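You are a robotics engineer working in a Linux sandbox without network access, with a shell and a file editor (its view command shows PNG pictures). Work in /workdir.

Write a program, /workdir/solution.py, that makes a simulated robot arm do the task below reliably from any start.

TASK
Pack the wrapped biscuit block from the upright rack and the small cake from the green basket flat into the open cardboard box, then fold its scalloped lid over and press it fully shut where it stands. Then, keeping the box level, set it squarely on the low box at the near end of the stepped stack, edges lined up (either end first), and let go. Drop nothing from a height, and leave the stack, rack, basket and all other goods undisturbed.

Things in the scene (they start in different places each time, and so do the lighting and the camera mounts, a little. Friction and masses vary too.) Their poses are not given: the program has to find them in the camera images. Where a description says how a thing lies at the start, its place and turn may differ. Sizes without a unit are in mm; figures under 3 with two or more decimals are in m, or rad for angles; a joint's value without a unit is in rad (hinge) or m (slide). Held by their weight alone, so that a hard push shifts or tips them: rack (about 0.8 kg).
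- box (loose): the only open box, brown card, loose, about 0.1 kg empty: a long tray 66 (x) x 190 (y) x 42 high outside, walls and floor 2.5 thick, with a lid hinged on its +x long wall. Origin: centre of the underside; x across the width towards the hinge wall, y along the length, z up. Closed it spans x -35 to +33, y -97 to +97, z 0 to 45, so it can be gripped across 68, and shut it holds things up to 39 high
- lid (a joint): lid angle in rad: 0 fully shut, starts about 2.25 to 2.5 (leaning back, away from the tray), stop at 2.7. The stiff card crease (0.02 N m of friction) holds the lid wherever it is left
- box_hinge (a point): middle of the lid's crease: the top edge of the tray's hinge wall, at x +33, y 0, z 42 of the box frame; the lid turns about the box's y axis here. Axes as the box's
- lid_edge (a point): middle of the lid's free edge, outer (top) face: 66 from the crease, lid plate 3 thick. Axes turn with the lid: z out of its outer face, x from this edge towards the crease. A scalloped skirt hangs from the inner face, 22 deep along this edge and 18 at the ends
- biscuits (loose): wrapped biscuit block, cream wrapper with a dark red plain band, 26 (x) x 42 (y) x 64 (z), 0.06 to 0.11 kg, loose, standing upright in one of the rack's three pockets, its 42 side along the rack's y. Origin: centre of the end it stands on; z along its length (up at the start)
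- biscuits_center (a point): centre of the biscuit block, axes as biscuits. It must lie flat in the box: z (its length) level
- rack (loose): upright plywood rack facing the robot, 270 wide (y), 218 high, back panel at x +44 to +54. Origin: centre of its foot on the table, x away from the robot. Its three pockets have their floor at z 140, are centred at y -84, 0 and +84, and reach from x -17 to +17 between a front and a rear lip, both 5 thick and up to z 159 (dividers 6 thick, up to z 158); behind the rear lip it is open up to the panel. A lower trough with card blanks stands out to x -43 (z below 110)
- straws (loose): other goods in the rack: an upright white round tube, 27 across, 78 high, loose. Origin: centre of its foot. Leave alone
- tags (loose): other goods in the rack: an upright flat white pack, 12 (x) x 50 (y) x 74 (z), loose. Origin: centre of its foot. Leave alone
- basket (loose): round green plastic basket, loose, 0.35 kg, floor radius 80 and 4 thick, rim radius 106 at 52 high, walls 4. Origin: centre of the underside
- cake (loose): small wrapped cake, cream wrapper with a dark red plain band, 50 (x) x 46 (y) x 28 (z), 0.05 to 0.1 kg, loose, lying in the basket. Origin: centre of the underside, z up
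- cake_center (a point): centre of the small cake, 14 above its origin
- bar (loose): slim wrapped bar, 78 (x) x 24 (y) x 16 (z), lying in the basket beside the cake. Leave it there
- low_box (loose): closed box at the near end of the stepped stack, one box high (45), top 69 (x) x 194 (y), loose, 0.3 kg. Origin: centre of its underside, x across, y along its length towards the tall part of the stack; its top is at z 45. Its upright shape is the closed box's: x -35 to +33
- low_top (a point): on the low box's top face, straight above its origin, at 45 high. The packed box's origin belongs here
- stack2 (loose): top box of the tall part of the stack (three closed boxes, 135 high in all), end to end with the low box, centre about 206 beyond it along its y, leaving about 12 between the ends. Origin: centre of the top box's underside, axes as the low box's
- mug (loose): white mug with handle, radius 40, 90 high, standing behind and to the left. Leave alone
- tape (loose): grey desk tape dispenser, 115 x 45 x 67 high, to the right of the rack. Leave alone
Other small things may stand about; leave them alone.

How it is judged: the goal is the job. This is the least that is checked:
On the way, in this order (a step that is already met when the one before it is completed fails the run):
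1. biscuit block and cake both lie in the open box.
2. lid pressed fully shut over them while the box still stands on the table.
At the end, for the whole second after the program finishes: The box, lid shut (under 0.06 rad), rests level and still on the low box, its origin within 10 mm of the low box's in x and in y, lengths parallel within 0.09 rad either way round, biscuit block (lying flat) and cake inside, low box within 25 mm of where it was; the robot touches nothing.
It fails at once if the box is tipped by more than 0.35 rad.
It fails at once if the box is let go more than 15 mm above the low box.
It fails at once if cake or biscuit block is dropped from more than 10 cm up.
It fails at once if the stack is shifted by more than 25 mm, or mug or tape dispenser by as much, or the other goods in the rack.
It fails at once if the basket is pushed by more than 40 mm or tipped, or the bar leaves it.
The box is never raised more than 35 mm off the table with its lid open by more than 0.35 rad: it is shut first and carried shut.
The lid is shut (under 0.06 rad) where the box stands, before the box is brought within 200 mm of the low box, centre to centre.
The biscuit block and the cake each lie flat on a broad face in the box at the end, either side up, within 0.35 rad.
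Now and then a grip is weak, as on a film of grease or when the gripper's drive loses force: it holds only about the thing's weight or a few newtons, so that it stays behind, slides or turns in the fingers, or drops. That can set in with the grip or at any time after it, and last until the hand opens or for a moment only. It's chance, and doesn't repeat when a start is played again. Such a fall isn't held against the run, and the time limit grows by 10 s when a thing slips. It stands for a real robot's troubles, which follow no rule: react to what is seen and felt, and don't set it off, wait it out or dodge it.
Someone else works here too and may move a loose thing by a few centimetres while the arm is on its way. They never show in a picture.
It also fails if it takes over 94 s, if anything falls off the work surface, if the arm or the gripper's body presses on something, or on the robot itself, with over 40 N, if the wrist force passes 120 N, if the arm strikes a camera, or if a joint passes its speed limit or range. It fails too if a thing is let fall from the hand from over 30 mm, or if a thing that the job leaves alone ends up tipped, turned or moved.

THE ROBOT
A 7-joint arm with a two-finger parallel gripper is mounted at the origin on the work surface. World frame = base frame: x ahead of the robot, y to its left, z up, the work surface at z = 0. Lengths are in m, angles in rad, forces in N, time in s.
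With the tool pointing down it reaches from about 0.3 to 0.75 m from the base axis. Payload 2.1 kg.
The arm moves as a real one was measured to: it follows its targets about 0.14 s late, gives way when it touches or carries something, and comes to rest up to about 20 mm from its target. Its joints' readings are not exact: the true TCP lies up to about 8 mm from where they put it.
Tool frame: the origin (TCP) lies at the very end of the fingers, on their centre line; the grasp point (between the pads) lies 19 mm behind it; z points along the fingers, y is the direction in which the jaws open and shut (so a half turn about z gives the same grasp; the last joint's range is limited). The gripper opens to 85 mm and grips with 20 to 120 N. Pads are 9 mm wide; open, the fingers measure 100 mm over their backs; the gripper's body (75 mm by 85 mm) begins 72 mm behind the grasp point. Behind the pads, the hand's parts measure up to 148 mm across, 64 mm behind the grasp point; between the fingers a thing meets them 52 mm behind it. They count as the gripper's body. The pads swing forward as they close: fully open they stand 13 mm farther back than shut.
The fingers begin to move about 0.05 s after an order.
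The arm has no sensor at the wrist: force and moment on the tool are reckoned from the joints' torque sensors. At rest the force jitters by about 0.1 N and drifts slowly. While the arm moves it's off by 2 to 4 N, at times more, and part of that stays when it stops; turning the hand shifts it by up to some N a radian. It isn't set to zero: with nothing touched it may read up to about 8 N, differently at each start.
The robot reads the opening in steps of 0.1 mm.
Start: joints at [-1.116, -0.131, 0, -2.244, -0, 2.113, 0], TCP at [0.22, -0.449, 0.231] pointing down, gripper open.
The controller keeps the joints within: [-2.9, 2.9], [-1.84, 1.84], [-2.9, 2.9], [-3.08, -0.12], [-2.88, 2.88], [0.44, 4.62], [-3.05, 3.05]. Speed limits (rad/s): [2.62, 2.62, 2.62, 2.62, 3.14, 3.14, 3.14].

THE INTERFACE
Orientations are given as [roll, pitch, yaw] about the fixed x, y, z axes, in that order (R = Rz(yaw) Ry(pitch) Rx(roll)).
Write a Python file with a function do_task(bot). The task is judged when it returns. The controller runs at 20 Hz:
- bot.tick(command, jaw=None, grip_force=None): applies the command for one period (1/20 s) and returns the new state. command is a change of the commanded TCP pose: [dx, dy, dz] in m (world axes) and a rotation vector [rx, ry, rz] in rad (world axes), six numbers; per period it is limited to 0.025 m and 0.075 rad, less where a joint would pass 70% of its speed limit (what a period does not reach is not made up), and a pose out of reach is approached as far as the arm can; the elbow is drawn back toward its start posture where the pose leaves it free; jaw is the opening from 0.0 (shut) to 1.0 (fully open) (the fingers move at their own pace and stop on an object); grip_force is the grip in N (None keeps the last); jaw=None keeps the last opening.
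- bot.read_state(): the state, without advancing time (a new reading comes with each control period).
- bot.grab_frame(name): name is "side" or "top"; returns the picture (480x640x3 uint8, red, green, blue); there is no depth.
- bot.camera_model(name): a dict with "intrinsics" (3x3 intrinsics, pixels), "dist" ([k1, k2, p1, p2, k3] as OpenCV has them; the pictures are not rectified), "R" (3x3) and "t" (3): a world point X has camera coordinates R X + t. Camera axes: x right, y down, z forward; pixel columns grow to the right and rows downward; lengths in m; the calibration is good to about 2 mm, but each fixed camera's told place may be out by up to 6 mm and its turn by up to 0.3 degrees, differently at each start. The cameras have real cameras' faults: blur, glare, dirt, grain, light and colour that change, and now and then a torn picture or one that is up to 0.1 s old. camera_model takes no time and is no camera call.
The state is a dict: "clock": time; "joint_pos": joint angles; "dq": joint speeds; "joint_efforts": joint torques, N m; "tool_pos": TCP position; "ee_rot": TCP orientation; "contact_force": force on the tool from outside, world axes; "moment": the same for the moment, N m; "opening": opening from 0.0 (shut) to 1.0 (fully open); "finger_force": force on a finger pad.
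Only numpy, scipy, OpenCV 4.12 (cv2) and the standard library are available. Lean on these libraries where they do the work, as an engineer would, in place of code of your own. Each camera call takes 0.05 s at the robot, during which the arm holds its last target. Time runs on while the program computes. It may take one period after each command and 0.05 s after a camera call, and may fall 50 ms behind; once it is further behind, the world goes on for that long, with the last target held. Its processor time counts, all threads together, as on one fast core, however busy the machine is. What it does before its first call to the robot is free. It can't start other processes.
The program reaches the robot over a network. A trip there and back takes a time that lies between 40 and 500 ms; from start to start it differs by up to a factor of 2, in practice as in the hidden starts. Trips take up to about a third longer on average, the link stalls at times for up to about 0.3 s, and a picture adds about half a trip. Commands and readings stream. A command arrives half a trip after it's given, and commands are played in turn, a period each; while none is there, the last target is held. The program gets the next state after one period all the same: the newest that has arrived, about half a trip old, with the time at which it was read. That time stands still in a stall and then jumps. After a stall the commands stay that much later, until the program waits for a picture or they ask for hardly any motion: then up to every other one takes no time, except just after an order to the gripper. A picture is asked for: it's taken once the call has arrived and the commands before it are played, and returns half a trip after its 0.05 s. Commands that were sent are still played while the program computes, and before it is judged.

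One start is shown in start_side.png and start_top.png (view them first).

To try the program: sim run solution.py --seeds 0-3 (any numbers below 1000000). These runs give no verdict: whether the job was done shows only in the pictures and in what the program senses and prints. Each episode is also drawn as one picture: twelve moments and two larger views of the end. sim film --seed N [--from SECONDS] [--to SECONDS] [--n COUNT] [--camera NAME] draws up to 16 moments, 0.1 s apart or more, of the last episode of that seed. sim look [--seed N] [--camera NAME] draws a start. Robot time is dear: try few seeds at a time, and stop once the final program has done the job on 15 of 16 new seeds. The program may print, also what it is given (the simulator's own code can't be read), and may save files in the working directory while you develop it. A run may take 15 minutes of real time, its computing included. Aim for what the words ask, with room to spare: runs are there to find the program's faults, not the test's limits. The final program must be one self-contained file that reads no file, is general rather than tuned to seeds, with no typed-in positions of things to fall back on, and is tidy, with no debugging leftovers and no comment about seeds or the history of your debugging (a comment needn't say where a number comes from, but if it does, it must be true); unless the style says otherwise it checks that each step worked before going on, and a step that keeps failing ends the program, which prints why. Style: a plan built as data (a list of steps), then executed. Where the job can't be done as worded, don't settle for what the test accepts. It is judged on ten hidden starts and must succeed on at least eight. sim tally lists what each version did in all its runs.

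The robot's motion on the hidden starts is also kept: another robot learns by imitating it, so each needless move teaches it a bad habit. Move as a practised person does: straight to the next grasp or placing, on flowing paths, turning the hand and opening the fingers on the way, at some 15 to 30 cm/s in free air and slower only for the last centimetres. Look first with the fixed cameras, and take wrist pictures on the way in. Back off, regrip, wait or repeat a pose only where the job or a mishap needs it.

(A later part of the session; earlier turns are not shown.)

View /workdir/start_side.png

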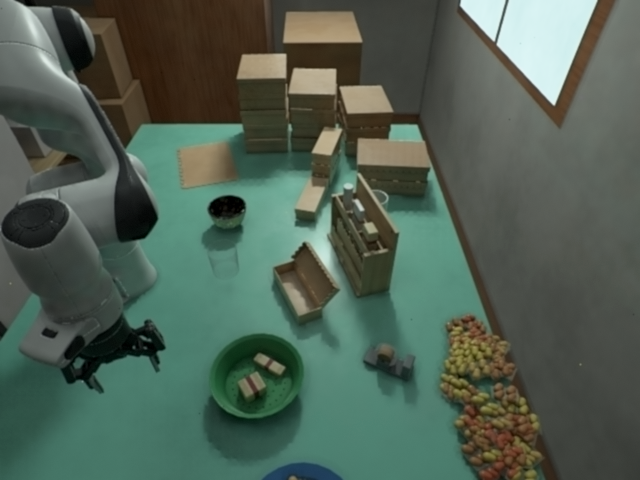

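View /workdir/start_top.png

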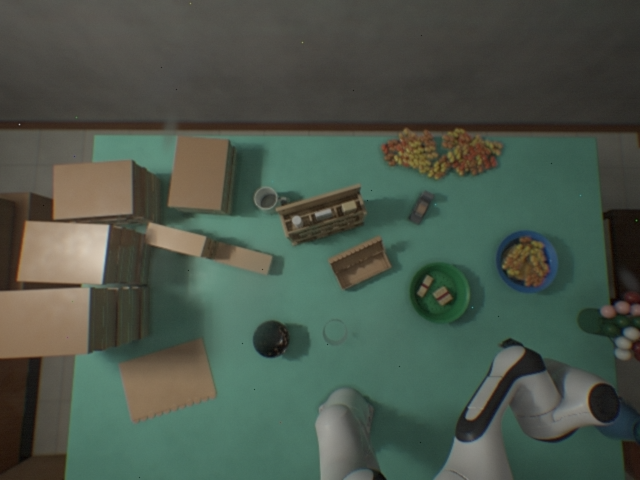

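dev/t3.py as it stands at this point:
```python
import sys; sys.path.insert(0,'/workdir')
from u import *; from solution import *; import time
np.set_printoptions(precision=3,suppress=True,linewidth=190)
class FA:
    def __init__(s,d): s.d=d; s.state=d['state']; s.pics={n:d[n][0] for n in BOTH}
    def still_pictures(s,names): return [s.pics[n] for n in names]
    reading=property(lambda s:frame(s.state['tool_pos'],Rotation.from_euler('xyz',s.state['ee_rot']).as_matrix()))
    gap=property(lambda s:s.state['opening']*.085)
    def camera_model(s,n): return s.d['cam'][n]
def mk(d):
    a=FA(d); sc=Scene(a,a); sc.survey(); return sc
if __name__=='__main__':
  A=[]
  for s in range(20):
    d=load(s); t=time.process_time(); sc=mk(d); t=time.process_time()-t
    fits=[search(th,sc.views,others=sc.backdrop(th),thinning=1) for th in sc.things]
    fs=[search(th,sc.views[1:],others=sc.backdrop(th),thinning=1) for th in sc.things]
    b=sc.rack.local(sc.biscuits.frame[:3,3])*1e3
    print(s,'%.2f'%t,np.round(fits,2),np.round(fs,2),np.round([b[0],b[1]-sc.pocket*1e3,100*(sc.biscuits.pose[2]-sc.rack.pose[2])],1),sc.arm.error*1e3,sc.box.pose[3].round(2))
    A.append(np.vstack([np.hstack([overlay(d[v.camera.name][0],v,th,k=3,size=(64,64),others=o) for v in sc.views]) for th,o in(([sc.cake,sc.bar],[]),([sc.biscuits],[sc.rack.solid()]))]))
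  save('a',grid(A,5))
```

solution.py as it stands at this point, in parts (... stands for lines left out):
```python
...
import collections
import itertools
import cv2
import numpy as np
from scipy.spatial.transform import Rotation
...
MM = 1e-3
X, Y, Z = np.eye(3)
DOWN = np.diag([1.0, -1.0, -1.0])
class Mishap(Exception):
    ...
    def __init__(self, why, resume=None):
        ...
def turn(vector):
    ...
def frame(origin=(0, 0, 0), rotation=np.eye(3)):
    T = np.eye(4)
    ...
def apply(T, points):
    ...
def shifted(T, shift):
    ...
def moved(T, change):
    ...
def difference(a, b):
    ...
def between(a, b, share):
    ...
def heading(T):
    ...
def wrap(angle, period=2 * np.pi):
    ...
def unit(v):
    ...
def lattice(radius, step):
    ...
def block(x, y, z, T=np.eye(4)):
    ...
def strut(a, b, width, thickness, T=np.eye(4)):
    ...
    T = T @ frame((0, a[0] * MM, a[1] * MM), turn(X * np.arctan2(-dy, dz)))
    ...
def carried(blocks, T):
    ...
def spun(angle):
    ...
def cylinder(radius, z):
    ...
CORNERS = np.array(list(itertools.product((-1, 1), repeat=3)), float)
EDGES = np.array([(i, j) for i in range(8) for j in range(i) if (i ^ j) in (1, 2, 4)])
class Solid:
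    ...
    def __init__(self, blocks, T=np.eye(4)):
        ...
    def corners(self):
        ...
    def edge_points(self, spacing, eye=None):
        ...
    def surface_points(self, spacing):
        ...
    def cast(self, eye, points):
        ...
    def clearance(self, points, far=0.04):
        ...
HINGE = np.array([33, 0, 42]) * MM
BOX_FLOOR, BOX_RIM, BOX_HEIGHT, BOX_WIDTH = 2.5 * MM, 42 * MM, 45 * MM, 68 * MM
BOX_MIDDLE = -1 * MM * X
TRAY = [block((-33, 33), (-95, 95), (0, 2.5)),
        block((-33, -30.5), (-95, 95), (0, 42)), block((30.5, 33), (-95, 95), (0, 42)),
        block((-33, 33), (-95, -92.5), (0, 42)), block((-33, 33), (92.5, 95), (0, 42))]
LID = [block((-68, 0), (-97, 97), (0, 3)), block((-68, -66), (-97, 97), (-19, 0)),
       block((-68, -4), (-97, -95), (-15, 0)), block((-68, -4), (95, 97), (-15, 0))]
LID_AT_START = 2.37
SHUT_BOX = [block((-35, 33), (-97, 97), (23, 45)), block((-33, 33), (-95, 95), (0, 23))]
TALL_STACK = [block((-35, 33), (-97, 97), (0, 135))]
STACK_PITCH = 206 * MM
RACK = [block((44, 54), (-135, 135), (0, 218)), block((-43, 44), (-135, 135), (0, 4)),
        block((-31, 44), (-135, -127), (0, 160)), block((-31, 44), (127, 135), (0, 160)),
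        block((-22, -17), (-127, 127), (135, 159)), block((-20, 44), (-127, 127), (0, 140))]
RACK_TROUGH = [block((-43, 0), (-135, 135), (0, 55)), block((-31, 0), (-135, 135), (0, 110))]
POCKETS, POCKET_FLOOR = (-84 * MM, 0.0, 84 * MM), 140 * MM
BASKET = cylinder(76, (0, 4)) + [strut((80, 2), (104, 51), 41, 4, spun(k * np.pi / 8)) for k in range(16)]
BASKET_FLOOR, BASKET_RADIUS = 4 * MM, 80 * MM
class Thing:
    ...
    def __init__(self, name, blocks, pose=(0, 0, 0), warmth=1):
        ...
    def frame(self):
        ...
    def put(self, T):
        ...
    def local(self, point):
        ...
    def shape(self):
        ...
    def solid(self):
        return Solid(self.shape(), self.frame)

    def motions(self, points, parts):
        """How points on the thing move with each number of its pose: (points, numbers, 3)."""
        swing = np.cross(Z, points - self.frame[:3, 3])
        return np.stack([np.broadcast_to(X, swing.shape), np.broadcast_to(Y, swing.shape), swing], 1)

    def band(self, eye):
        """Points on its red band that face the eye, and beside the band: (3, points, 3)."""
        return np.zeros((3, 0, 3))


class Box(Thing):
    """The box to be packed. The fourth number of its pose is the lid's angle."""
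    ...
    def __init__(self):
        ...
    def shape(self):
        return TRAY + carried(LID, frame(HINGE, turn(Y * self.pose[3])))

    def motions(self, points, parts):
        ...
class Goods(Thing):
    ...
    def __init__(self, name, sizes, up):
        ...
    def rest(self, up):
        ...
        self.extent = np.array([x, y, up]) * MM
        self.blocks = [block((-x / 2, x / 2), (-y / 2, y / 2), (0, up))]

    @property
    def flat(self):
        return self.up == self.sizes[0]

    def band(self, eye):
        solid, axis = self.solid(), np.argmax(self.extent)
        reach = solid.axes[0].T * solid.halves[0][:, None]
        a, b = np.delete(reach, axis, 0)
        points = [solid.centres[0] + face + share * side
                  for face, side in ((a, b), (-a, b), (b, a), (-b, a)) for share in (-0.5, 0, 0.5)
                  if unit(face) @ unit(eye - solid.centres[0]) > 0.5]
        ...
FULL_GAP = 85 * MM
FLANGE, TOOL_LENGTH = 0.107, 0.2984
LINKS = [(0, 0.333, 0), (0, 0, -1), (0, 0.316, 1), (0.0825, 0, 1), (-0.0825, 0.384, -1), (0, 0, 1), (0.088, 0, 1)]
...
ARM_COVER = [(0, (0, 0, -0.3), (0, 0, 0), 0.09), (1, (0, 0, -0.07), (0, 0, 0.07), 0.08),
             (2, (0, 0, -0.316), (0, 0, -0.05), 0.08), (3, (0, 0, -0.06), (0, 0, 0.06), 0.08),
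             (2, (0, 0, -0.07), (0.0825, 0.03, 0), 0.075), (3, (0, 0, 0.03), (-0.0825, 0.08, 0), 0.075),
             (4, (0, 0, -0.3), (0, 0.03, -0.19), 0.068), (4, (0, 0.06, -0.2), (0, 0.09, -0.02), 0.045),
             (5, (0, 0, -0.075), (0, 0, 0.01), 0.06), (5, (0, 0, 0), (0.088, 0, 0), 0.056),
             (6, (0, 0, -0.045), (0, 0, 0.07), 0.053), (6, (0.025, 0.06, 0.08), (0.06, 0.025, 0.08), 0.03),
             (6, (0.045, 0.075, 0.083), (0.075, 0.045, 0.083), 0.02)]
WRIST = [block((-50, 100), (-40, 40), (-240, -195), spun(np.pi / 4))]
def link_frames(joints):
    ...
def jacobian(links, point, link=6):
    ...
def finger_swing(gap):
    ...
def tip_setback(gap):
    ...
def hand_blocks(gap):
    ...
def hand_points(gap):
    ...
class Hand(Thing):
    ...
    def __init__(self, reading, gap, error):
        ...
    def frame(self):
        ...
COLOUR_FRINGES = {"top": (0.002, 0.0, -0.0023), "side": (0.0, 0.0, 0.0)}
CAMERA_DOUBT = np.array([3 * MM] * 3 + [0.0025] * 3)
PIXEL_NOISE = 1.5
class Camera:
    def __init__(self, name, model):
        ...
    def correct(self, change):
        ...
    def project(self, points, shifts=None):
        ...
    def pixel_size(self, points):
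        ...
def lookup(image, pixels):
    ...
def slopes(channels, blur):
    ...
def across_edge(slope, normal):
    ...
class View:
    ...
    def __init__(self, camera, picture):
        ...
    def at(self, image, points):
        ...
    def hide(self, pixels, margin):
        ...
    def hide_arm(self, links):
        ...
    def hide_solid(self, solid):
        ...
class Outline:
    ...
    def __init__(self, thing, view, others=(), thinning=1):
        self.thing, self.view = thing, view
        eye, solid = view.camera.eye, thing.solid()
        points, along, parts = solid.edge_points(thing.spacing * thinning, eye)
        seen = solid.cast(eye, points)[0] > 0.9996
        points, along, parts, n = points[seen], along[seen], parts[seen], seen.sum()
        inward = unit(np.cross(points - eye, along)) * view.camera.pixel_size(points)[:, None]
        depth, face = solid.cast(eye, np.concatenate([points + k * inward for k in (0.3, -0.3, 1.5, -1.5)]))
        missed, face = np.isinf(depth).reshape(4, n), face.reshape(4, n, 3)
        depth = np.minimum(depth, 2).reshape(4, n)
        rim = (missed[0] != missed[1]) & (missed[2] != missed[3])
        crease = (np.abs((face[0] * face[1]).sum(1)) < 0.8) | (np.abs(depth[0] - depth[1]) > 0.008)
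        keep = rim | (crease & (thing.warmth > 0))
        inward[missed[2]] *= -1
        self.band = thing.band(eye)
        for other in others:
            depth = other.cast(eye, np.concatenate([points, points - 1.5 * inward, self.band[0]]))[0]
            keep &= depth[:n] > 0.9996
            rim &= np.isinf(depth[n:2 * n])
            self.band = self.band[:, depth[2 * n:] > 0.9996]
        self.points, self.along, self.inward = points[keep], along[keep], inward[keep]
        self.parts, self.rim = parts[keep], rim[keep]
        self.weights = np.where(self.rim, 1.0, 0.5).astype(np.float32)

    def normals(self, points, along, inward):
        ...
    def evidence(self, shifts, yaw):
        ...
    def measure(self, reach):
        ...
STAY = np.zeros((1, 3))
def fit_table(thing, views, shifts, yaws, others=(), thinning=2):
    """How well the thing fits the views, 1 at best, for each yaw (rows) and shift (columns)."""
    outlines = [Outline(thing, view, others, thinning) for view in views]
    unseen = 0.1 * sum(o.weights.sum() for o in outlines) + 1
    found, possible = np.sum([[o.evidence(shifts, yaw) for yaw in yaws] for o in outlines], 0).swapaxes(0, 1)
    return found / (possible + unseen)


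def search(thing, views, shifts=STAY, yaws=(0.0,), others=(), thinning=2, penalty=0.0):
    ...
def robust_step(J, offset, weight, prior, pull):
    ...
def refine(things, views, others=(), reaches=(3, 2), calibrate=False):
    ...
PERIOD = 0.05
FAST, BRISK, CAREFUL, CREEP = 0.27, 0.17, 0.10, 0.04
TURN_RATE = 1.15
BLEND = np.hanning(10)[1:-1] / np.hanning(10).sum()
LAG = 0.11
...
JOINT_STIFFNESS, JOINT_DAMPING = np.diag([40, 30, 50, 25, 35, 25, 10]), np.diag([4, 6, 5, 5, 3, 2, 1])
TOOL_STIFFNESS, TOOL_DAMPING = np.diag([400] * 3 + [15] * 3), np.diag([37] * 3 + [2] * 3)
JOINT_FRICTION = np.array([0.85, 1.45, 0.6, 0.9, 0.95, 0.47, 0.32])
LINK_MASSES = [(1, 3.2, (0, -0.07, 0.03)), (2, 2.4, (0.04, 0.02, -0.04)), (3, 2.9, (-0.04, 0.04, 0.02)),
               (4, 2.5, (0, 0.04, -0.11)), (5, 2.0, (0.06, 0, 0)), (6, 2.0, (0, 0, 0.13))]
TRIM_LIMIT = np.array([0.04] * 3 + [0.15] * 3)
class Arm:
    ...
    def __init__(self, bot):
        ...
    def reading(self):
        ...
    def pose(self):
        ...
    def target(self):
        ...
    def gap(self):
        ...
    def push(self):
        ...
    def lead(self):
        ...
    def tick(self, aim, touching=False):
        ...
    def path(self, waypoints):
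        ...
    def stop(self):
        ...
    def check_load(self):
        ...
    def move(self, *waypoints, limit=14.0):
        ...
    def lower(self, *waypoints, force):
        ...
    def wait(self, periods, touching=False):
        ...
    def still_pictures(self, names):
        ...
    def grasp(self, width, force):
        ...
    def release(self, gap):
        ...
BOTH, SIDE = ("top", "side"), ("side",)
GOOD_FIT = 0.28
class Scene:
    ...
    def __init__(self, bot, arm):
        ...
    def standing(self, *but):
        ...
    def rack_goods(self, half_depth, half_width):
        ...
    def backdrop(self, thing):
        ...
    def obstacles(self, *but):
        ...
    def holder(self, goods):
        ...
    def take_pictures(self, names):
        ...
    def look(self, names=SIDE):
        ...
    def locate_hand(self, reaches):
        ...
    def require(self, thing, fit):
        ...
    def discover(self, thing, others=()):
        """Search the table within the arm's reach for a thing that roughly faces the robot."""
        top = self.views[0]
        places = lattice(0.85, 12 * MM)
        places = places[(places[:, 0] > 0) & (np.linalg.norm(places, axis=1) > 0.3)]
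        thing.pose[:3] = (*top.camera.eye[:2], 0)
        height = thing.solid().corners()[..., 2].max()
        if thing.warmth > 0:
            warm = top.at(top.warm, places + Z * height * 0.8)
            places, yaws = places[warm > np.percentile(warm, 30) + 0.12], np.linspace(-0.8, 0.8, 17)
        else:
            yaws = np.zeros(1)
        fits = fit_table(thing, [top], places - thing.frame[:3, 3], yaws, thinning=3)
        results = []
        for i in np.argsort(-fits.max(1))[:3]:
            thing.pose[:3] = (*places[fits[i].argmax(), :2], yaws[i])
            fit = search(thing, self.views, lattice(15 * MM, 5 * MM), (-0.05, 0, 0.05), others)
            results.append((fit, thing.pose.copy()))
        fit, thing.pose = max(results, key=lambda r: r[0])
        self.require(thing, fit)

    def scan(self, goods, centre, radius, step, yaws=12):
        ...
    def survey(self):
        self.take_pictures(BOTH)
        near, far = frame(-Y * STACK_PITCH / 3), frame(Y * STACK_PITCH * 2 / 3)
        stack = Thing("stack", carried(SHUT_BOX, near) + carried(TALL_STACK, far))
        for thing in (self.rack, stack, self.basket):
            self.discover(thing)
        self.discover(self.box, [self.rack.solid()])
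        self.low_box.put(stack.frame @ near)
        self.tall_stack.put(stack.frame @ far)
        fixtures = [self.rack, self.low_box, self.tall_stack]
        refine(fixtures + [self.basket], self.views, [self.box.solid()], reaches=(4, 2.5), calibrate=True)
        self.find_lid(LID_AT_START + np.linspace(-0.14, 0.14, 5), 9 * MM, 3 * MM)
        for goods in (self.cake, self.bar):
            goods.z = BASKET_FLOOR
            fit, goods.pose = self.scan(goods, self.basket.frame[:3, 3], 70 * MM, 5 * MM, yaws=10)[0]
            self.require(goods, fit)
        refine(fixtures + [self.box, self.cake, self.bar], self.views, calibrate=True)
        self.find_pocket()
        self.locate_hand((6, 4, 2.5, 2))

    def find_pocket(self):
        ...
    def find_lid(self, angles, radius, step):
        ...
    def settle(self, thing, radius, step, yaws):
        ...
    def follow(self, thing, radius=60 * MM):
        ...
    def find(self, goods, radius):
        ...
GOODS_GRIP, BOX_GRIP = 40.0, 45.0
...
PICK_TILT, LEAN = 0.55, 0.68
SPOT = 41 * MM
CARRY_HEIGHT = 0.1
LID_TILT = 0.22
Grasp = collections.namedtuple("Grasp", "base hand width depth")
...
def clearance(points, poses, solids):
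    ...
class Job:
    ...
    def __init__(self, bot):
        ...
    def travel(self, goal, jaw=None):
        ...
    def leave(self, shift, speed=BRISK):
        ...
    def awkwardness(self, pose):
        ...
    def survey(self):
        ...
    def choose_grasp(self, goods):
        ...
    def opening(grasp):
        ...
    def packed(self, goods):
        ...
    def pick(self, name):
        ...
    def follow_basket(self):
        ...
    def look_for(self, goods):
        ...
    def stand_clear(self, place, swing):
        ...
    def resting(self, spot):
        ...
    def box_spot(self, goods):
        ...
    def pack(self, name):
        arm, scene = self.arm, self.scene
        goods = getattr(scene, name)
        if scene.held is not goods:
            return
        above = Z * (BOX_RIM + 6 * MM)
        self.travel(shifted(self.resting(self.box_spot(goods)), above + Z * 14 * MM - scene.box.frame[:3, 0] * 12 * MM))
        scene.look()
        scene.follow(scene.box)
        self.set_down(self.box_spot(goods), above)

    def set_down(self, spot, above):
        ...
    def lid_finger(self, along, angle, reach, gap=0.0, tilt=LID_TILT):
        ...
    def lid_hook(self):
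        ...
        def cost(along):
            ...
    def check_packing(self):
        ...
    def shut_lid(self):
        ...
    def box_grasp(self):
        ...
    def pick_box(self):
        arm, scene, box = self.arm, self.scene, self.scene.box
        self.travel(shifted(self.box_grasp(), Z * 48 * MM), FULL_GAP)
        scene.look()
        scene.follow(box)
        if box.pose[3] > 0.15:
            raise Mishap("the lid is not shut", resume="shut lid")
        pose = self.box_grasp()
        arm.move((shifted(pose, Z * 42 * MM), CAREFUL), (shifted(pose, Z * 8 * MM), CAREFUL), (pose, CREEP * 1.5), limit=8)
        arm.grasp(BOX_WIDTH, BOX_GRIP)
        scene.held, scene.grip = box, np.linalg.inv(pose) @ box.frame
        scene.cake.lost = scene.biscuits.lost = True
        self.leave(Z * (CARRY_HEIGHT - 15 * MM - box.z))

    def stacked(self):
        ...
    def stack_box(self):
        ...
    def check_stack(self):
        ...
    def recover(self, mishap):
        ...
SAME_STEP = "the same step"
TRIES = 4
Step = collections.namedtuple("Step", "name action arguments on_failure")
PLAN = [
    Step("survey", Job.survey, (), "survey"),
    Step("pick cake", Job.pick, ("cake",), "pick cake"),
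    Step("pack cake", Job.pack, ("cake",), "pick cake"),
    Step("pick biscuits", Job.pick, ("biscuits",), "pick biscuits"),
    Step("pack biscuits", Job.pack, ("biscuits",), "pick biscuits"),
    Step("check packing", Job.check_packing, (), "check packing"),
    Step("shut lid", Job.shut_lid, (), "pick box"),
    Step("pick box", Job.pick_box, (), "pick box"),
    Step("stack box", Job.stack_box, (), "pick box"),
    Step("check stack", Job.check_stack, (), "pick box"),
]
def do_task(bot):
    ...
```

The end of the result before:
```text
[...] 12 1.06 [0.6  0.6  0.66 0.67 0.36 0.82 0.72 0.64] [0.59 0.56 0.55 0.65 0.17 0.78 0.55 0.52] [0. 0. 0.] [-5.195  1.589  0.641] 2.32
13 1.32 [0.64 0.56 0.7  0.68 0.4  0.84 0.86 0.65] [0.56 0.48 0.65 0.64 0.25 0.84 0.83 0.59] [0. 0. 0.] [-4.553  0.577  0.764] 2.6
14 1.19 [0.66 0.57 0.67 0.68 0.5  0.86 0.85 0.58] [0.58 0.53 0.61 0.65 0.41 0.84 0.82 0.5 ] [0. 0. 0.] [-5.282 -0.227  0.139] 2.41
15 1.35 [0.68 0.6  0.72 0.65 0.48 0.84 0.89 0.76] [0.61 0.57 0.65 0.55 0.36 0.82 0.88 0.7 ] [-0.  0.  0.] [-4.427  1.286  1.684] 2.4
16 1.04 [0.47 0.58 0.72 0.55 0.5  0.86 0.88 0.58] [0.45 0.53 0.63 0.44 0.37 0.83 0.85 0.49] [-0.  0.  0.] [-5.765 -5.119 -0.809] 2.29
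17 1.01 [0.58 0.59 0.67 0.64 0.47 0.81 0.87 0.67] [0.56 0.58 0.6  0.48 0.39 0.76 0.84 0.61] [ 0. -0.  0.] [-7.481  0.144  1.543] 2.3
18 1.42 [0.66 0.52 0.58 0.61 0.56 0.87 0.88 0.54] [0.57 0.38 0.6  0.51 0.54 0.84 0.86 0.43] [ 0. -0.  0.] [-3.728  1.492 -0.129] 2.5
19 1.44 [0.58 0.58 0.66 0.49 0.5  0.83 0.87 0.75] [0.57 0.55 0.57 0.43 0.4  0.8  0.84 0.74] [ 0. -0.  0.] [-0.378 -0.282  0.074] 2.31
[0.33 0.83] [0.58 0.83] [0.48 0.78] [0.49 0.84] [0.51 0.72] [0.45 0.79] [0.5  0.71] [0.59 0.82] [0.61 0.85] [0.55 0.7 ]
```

```bash
cd /workdir/dev; export OMP_NUM_THREADS=1 OPENBLAS_NUM_THREADS=1; python3 - <<'E'
from t3 import *
A=[];ser=[]
for s in (1,4,13,16):
    d=load(s); sc=mk(d); b=sc.box; p0=b.pose.copy(); an=np.arange(2.1,2.7,.025); Y_=[]
    A.append(np.vstack([overlay(d[v.camera.name][0],v,[b],k=5,size=(96,96),others=[sc.rack.solid()]) for v in sc.views]))
    for a in an:
        row=[]
        for v in sc.views:
            b.pose[:]=p0; b.pose[3]=a; o=Outline(b,v,[sc.rack.solid()]); sh=lattice(.004,.002)
            f,p=o.evidence(sh,0); row.append((f/p).max()); o.weights=o.rim*1.; f,p=o.evidence(sh,0); row.append((f/p).max())
        Y_.append(row)
    ser.append((str(s),an*10,Y_))
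plot('b',ser,W=900,H=250); save('a',np.hstack(A))
E
```

View /workdir/pics/a.png

View /workdir/pics/b.png

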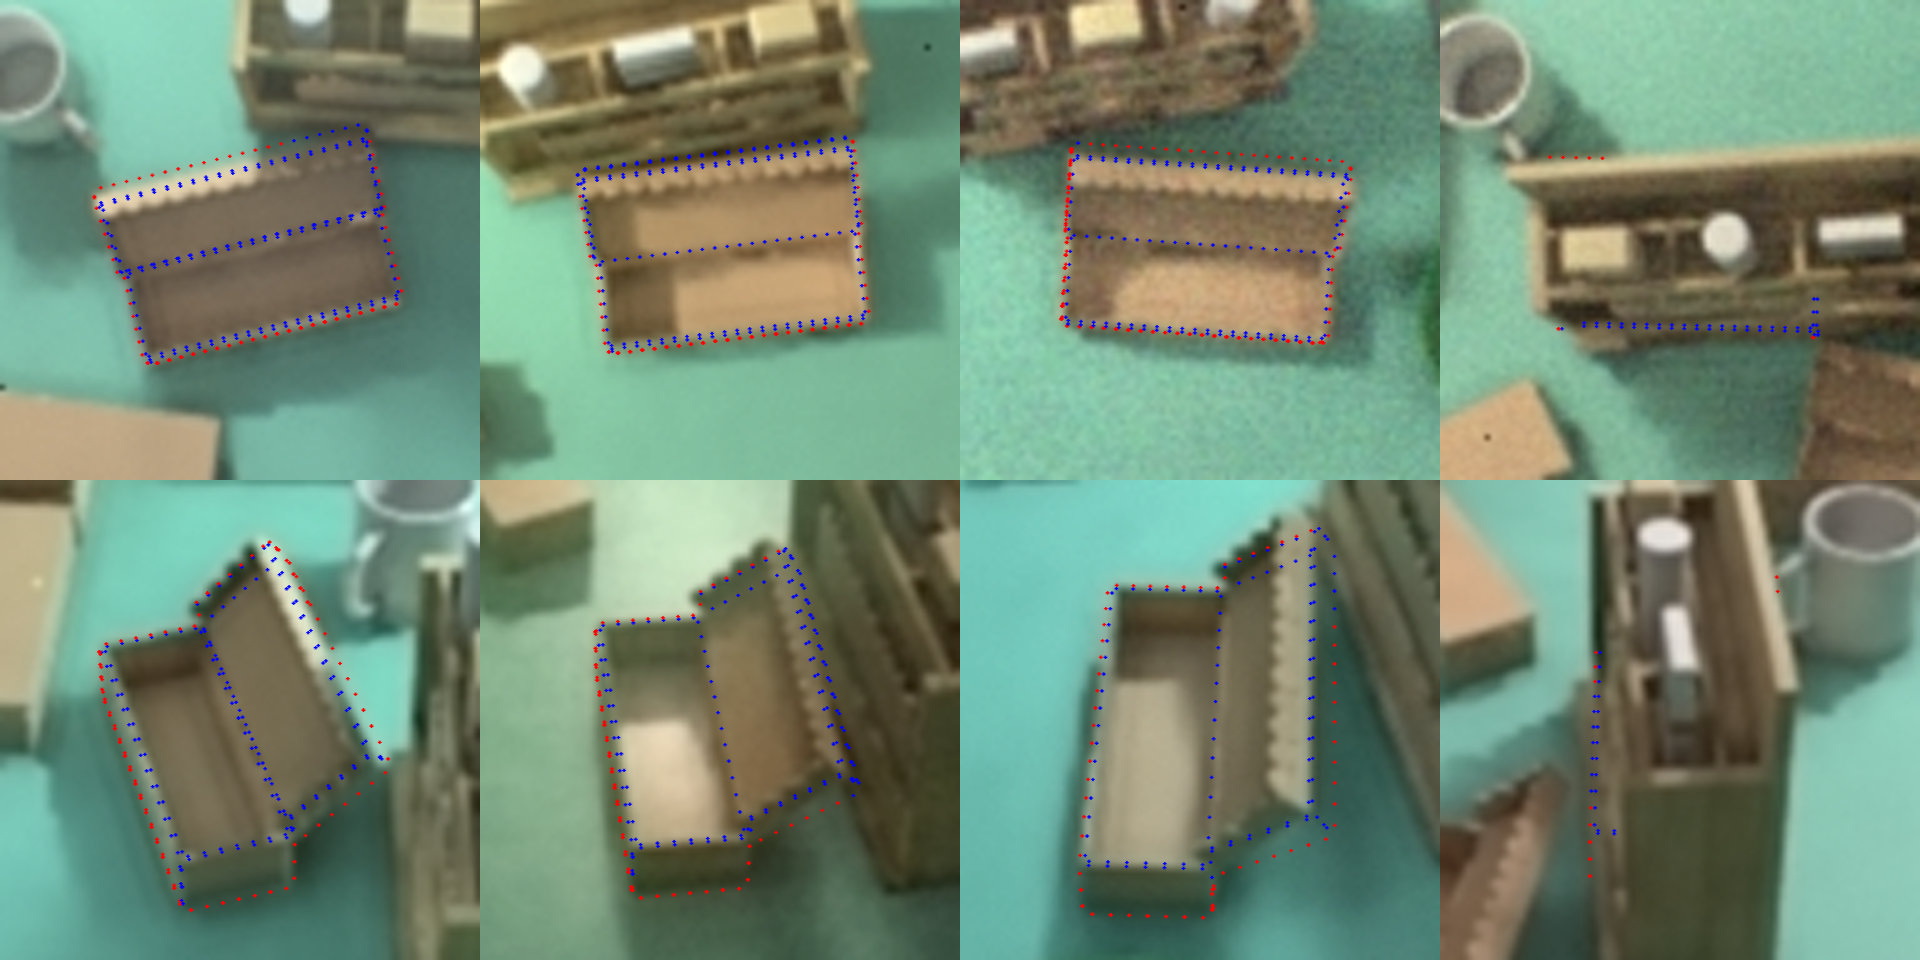

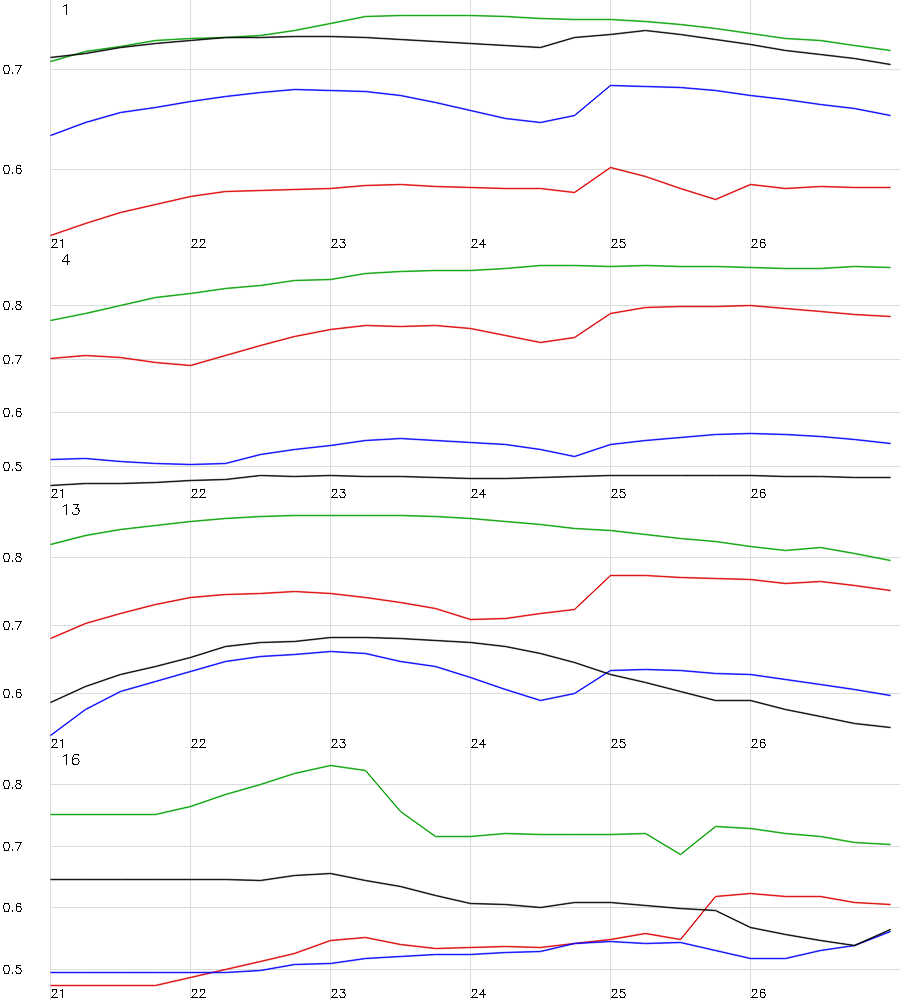

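```bash
cd /workdir; python3 - <<'E'
s=open('/workdir/solution.py').read()
def rep(a,b):
    global s
    assert s.count(a)==1,(s.count(a),a); s=s.replace(a,b)
rep('''    def band(self, eye):
        """Points on its red''','''    def crisp(self, points):
        """Which of the points on its model's edges lie on straight edges of the real thing."""
        return np.ones(len(points), bool)

    def band(self, eye):
        """Points on its red''')
rep('''        return TRAY + carried(LID, frame(HINGE, turn(Y * self.pose[3])))
''','''        return TRAY + carried(LID, self.lid)

    @property
    def lid(self):
        return frame(HINGE, turn(Y * self.pose[3]))

    def crisp(self, points):
        x, _, z = apply(np.linalg.inv(self.frame @ self.lid), points).T
        scalloped = (x < -65.9 * MM) & (np.abs(z + 19 * MM) < 0.1 * MM)
        return ~scalloped
''')
rep("seen = solid.cast(eye, points)[0] > 0.9996","seen = (solid.cast(eye, points)[0] > 0.9996) & thing.crisp(points)")
rep('''        self.band = thing.band(eye)
''','''        self.band, self.whole = thing.band(eye), keep.sum()
''')
rep("unseen = 0.1 * sum(o.weights.sum() for o in outlines) + 1","unseen = 0.08 * sum(o.whole for o in outlines) + 1")
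rep('''            places, yaws = places[warm > np.percentile(warm, 30) + 0.12], np.linspace(-0.8, 0.8, 17)
''','''            places, yaws = places[warm > np.percentile(warm, 30) + 0.12], np.linspace(-0.8, 0.8, 17)
            for other in others:
                places = places[np.isinf(other.cast(top.camera.eye, places + Z * BOX_FLOOR)[0])]
''')
rep('''        fixtures = [self.rack, self.low_box, self.tall_stack]
        refine(fixtures + [self.basket], self.views, [self.box.solid()], reaches=(4, 2.5), calibrate=True)
        self.find_lid(LID_AT_START + np.linspace(-0.14, 0.14, 5), 9 * MM, 3 * MM)
''','''        fixtures = [self.box, self.rack, self.low_box, self.tall_stack]
        (top, side), shifts = self.views, lattice(21 * MM, 3 * MM)
        refine(fixtures + [self.basket], [top], reaches=(3,))
        fits = sum(fit_table(thing, [side], shifts, (0.0,))[0] for thing in fixtures)
        side.camera.correct(np.r_[-shifts[fits.argmax()], 0, 0, 0])
        refine(fixtures + [self.basket], self.views, reaches=(3,), calibrate=True)
''')
rep("refine(fixtures + [self.box, self.cake, self.bar], self.views, calibrate=True)","refine(fixtures + [self.cake, self.bar], self.views, reaches=(2.5, 2), calibrate=True)")
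rep('''        self.discover(self.box, [self.rack.solid()])
''','''        self.discover(self.box, [self.rack.solid(), stack.solid()])
''')
rep('''        for thing in (self.rack, stack, self.basket):
            self.discover(thing)
''','''        self.discover(self.basket)
        self.discover(self.rack)
        self.discover(stack, [self.rack.solid()])
''')
rep('''        scene.look()
        scene.follow(box)
        if box.pose[3] > 0.15:''','''        scene.look()
        scene.follow(box)
        if box.pose[3] > 0.15:''')
open('/workdir/solution.py','w').write(s)
E
cd dev; export OMP_NUM_THREADS=1 OPENBLAS_NUM_THREADS=1; python3 t3.py | cut -c1-200
```

```text
0 1.30 [0.65 0.59 0.58 0.62 0.56 0.86 0.89 0.67] [0.6  0.57 0.5  0.58 0.54 0.83 0.89 0.68] [0. 0. 0.] [-2.162 -0.489  0.093] 2.44
1 1.35 [0.55 0.55 0.65 0.67 0.37 0.85 0.89 0.68] [0.6  0.53 0.54 0.6  0.2  0.82 0.87 0.65] [0. 0. 0.] [-4.453  1.095  0.639] 2.27
2 1.29 [0.65 0.59 0.62 0.69 0.55 0.86 0.9  0.69] [0.6  0.58 0.54 0.63 0.48 0.85 0.88 0.7 ] [0. 0. 0.] [ 1.686  1.235 -1.13 ] 2.38
3 1.33 [0.62 0.62 0.64 0.47 0.63 0.87 0.91 0.6 ] [0.57 0.61 0.52 0.4  0.65 0.85 0.89 0.53] [-0.  0.  0.] [-2.326  0.547  1.404] 2.31
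4 1.10 [0.59 0.52 0.64 0.52 0.52 0.86 0.88 0.62] [0.48 0.41 0.49 0.41 0.39 0.8  0.84 0.56] [ 0. -0. -0.] [-6.188 -2.091 -0.999] 2.4
5 1.08 [0.62 0.58 0.65 0.64 0.49 0.84 0.9  0.61] [0.54 0.52 0.5  0.58 0.39 0.82 0.89 0.56] [-0.  0.  0.] [-4.913 -1.698 -0.098] 2.29
6 1.31 [0.71 0.61 0.76 0.64 0.49 0.87 0.89 0.72] [0.66 0.6  0.63 0.49 0.33 0.83 0.86 0.74] [0. 0. 0.] [-4.04   0.374  0.415] 2.47
7 1.00 [0.6  0.57 0.59 0.55 0.37 0.83 0.84 0.44] [0.47 0.5  0.44 0.44 0.17 0.77 0.79 0.32] [0. 0. 0.] [-5.66  -0.816  0.379] 2.32
8 0.94 [0.61 0.55 0.64 0.51 0.53 0.86 0.88 0.53] [0.51 0.5  0.47 0.4  0.4  0.81 0.85 0.43] [ 0. -0.  0.] [-5.222 -3.832  1.081] 2.44
9 0.93 [0.65 0.53 0.68 0.53 0.55 0.85 0.89 0.5 ] [0.56 0.42 0.6  0.45 0.49 0.84 0.87 0.38] [-0.  0.  0.] [-1.46   0.839 -1.737] 2.46
10 0.86 [0.58 0.53 0.59 0.63 0.42 0.74 0.83 0.42] [0.47 0.46 0.42 0.46 0.22 0.58 0.75 0.28] [0. 0. 0.] [-4.289  1.45   0.851] 2.36
11 1.00 [0.53 0.5  0.6  0.38 0.4  0.85 0.86 0.52] [0.49 0.43 0.52 0.36 0.39 0.85 0.87 0.48] [ 0. -0.  0.] [-5.146 -3.134  0.719] 2.28
12 0.86 [0.58 0.59 0.66 0.66 0.4  0.83 0.72 0.6 ] [0.57 0.55 0.55 0.64 0.24 0.78 0.55 0.5 ] [0. 0. 0.] [-5.066  1.616  0.628] 2.34
13 0.96 [0.63 0.55 0.7  0.68 0.42 0.84 0.87 0.61] [0.57 0.48 0.65 0.63 0.26 0.84 0.84 0.56] [0. 0. 0.] [-4.564  0.593  0.733] 2.31
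14 0.91 [0.66 0.56 0.67 0.68 0.57 0.86 0.88 0.55] [0.59 0.52 0.61 0.65 0.53 0.84 0.86 0.48] [0. 0. 0.] [-5.222 -0.285  0.046] 2.42
15 1.05 [0.67 0.59 0.72 0.64 0.47 0.84 0.9  0.7 ] [0.6  0.56 0.64 0.54 0.33 0.82 0.88 0.65] [ 0. -0.  0.] [-4.435  1.283  1.573] 2.41
16 0.98 [0.52 0.57 0.71 0.55 0.5  0.86 0.88 0.55] [0.49 0.52 0.63 0.44 0.37 0.84 0.86 0.46] [0. 0. 0.] [-5.793 -5.083 -0.827] 2.44
17 0.96 [0.61 0.59 0.67 0.64 0.41 0.81 0.88 0.63] [0.57 0.57 0.6  0.47 0.47 0.76 0.84 0.56] [0. 0. 0.] [-7.446  0.105  1.643] 2.31
18 0.98 [0.67 0.51 0.58 0.61 0.55 0.87 0.87 0.51] [0.56 0.37 0.6  0.5  0.49 0.85 0.85 0.41] [ 0. -0.  0.] [-4.068  1.791 -0.645] 2.53
19 0.95 [0.61 0.57 0.66 0.49 0.52 0.84 0.87 0.72] [0.58 0.55 0.56 0.43 0.42 0.81 0.85 0.72] [-0.  0.  0.] [-0.414 -0.315  0.09 ] 2.32
```

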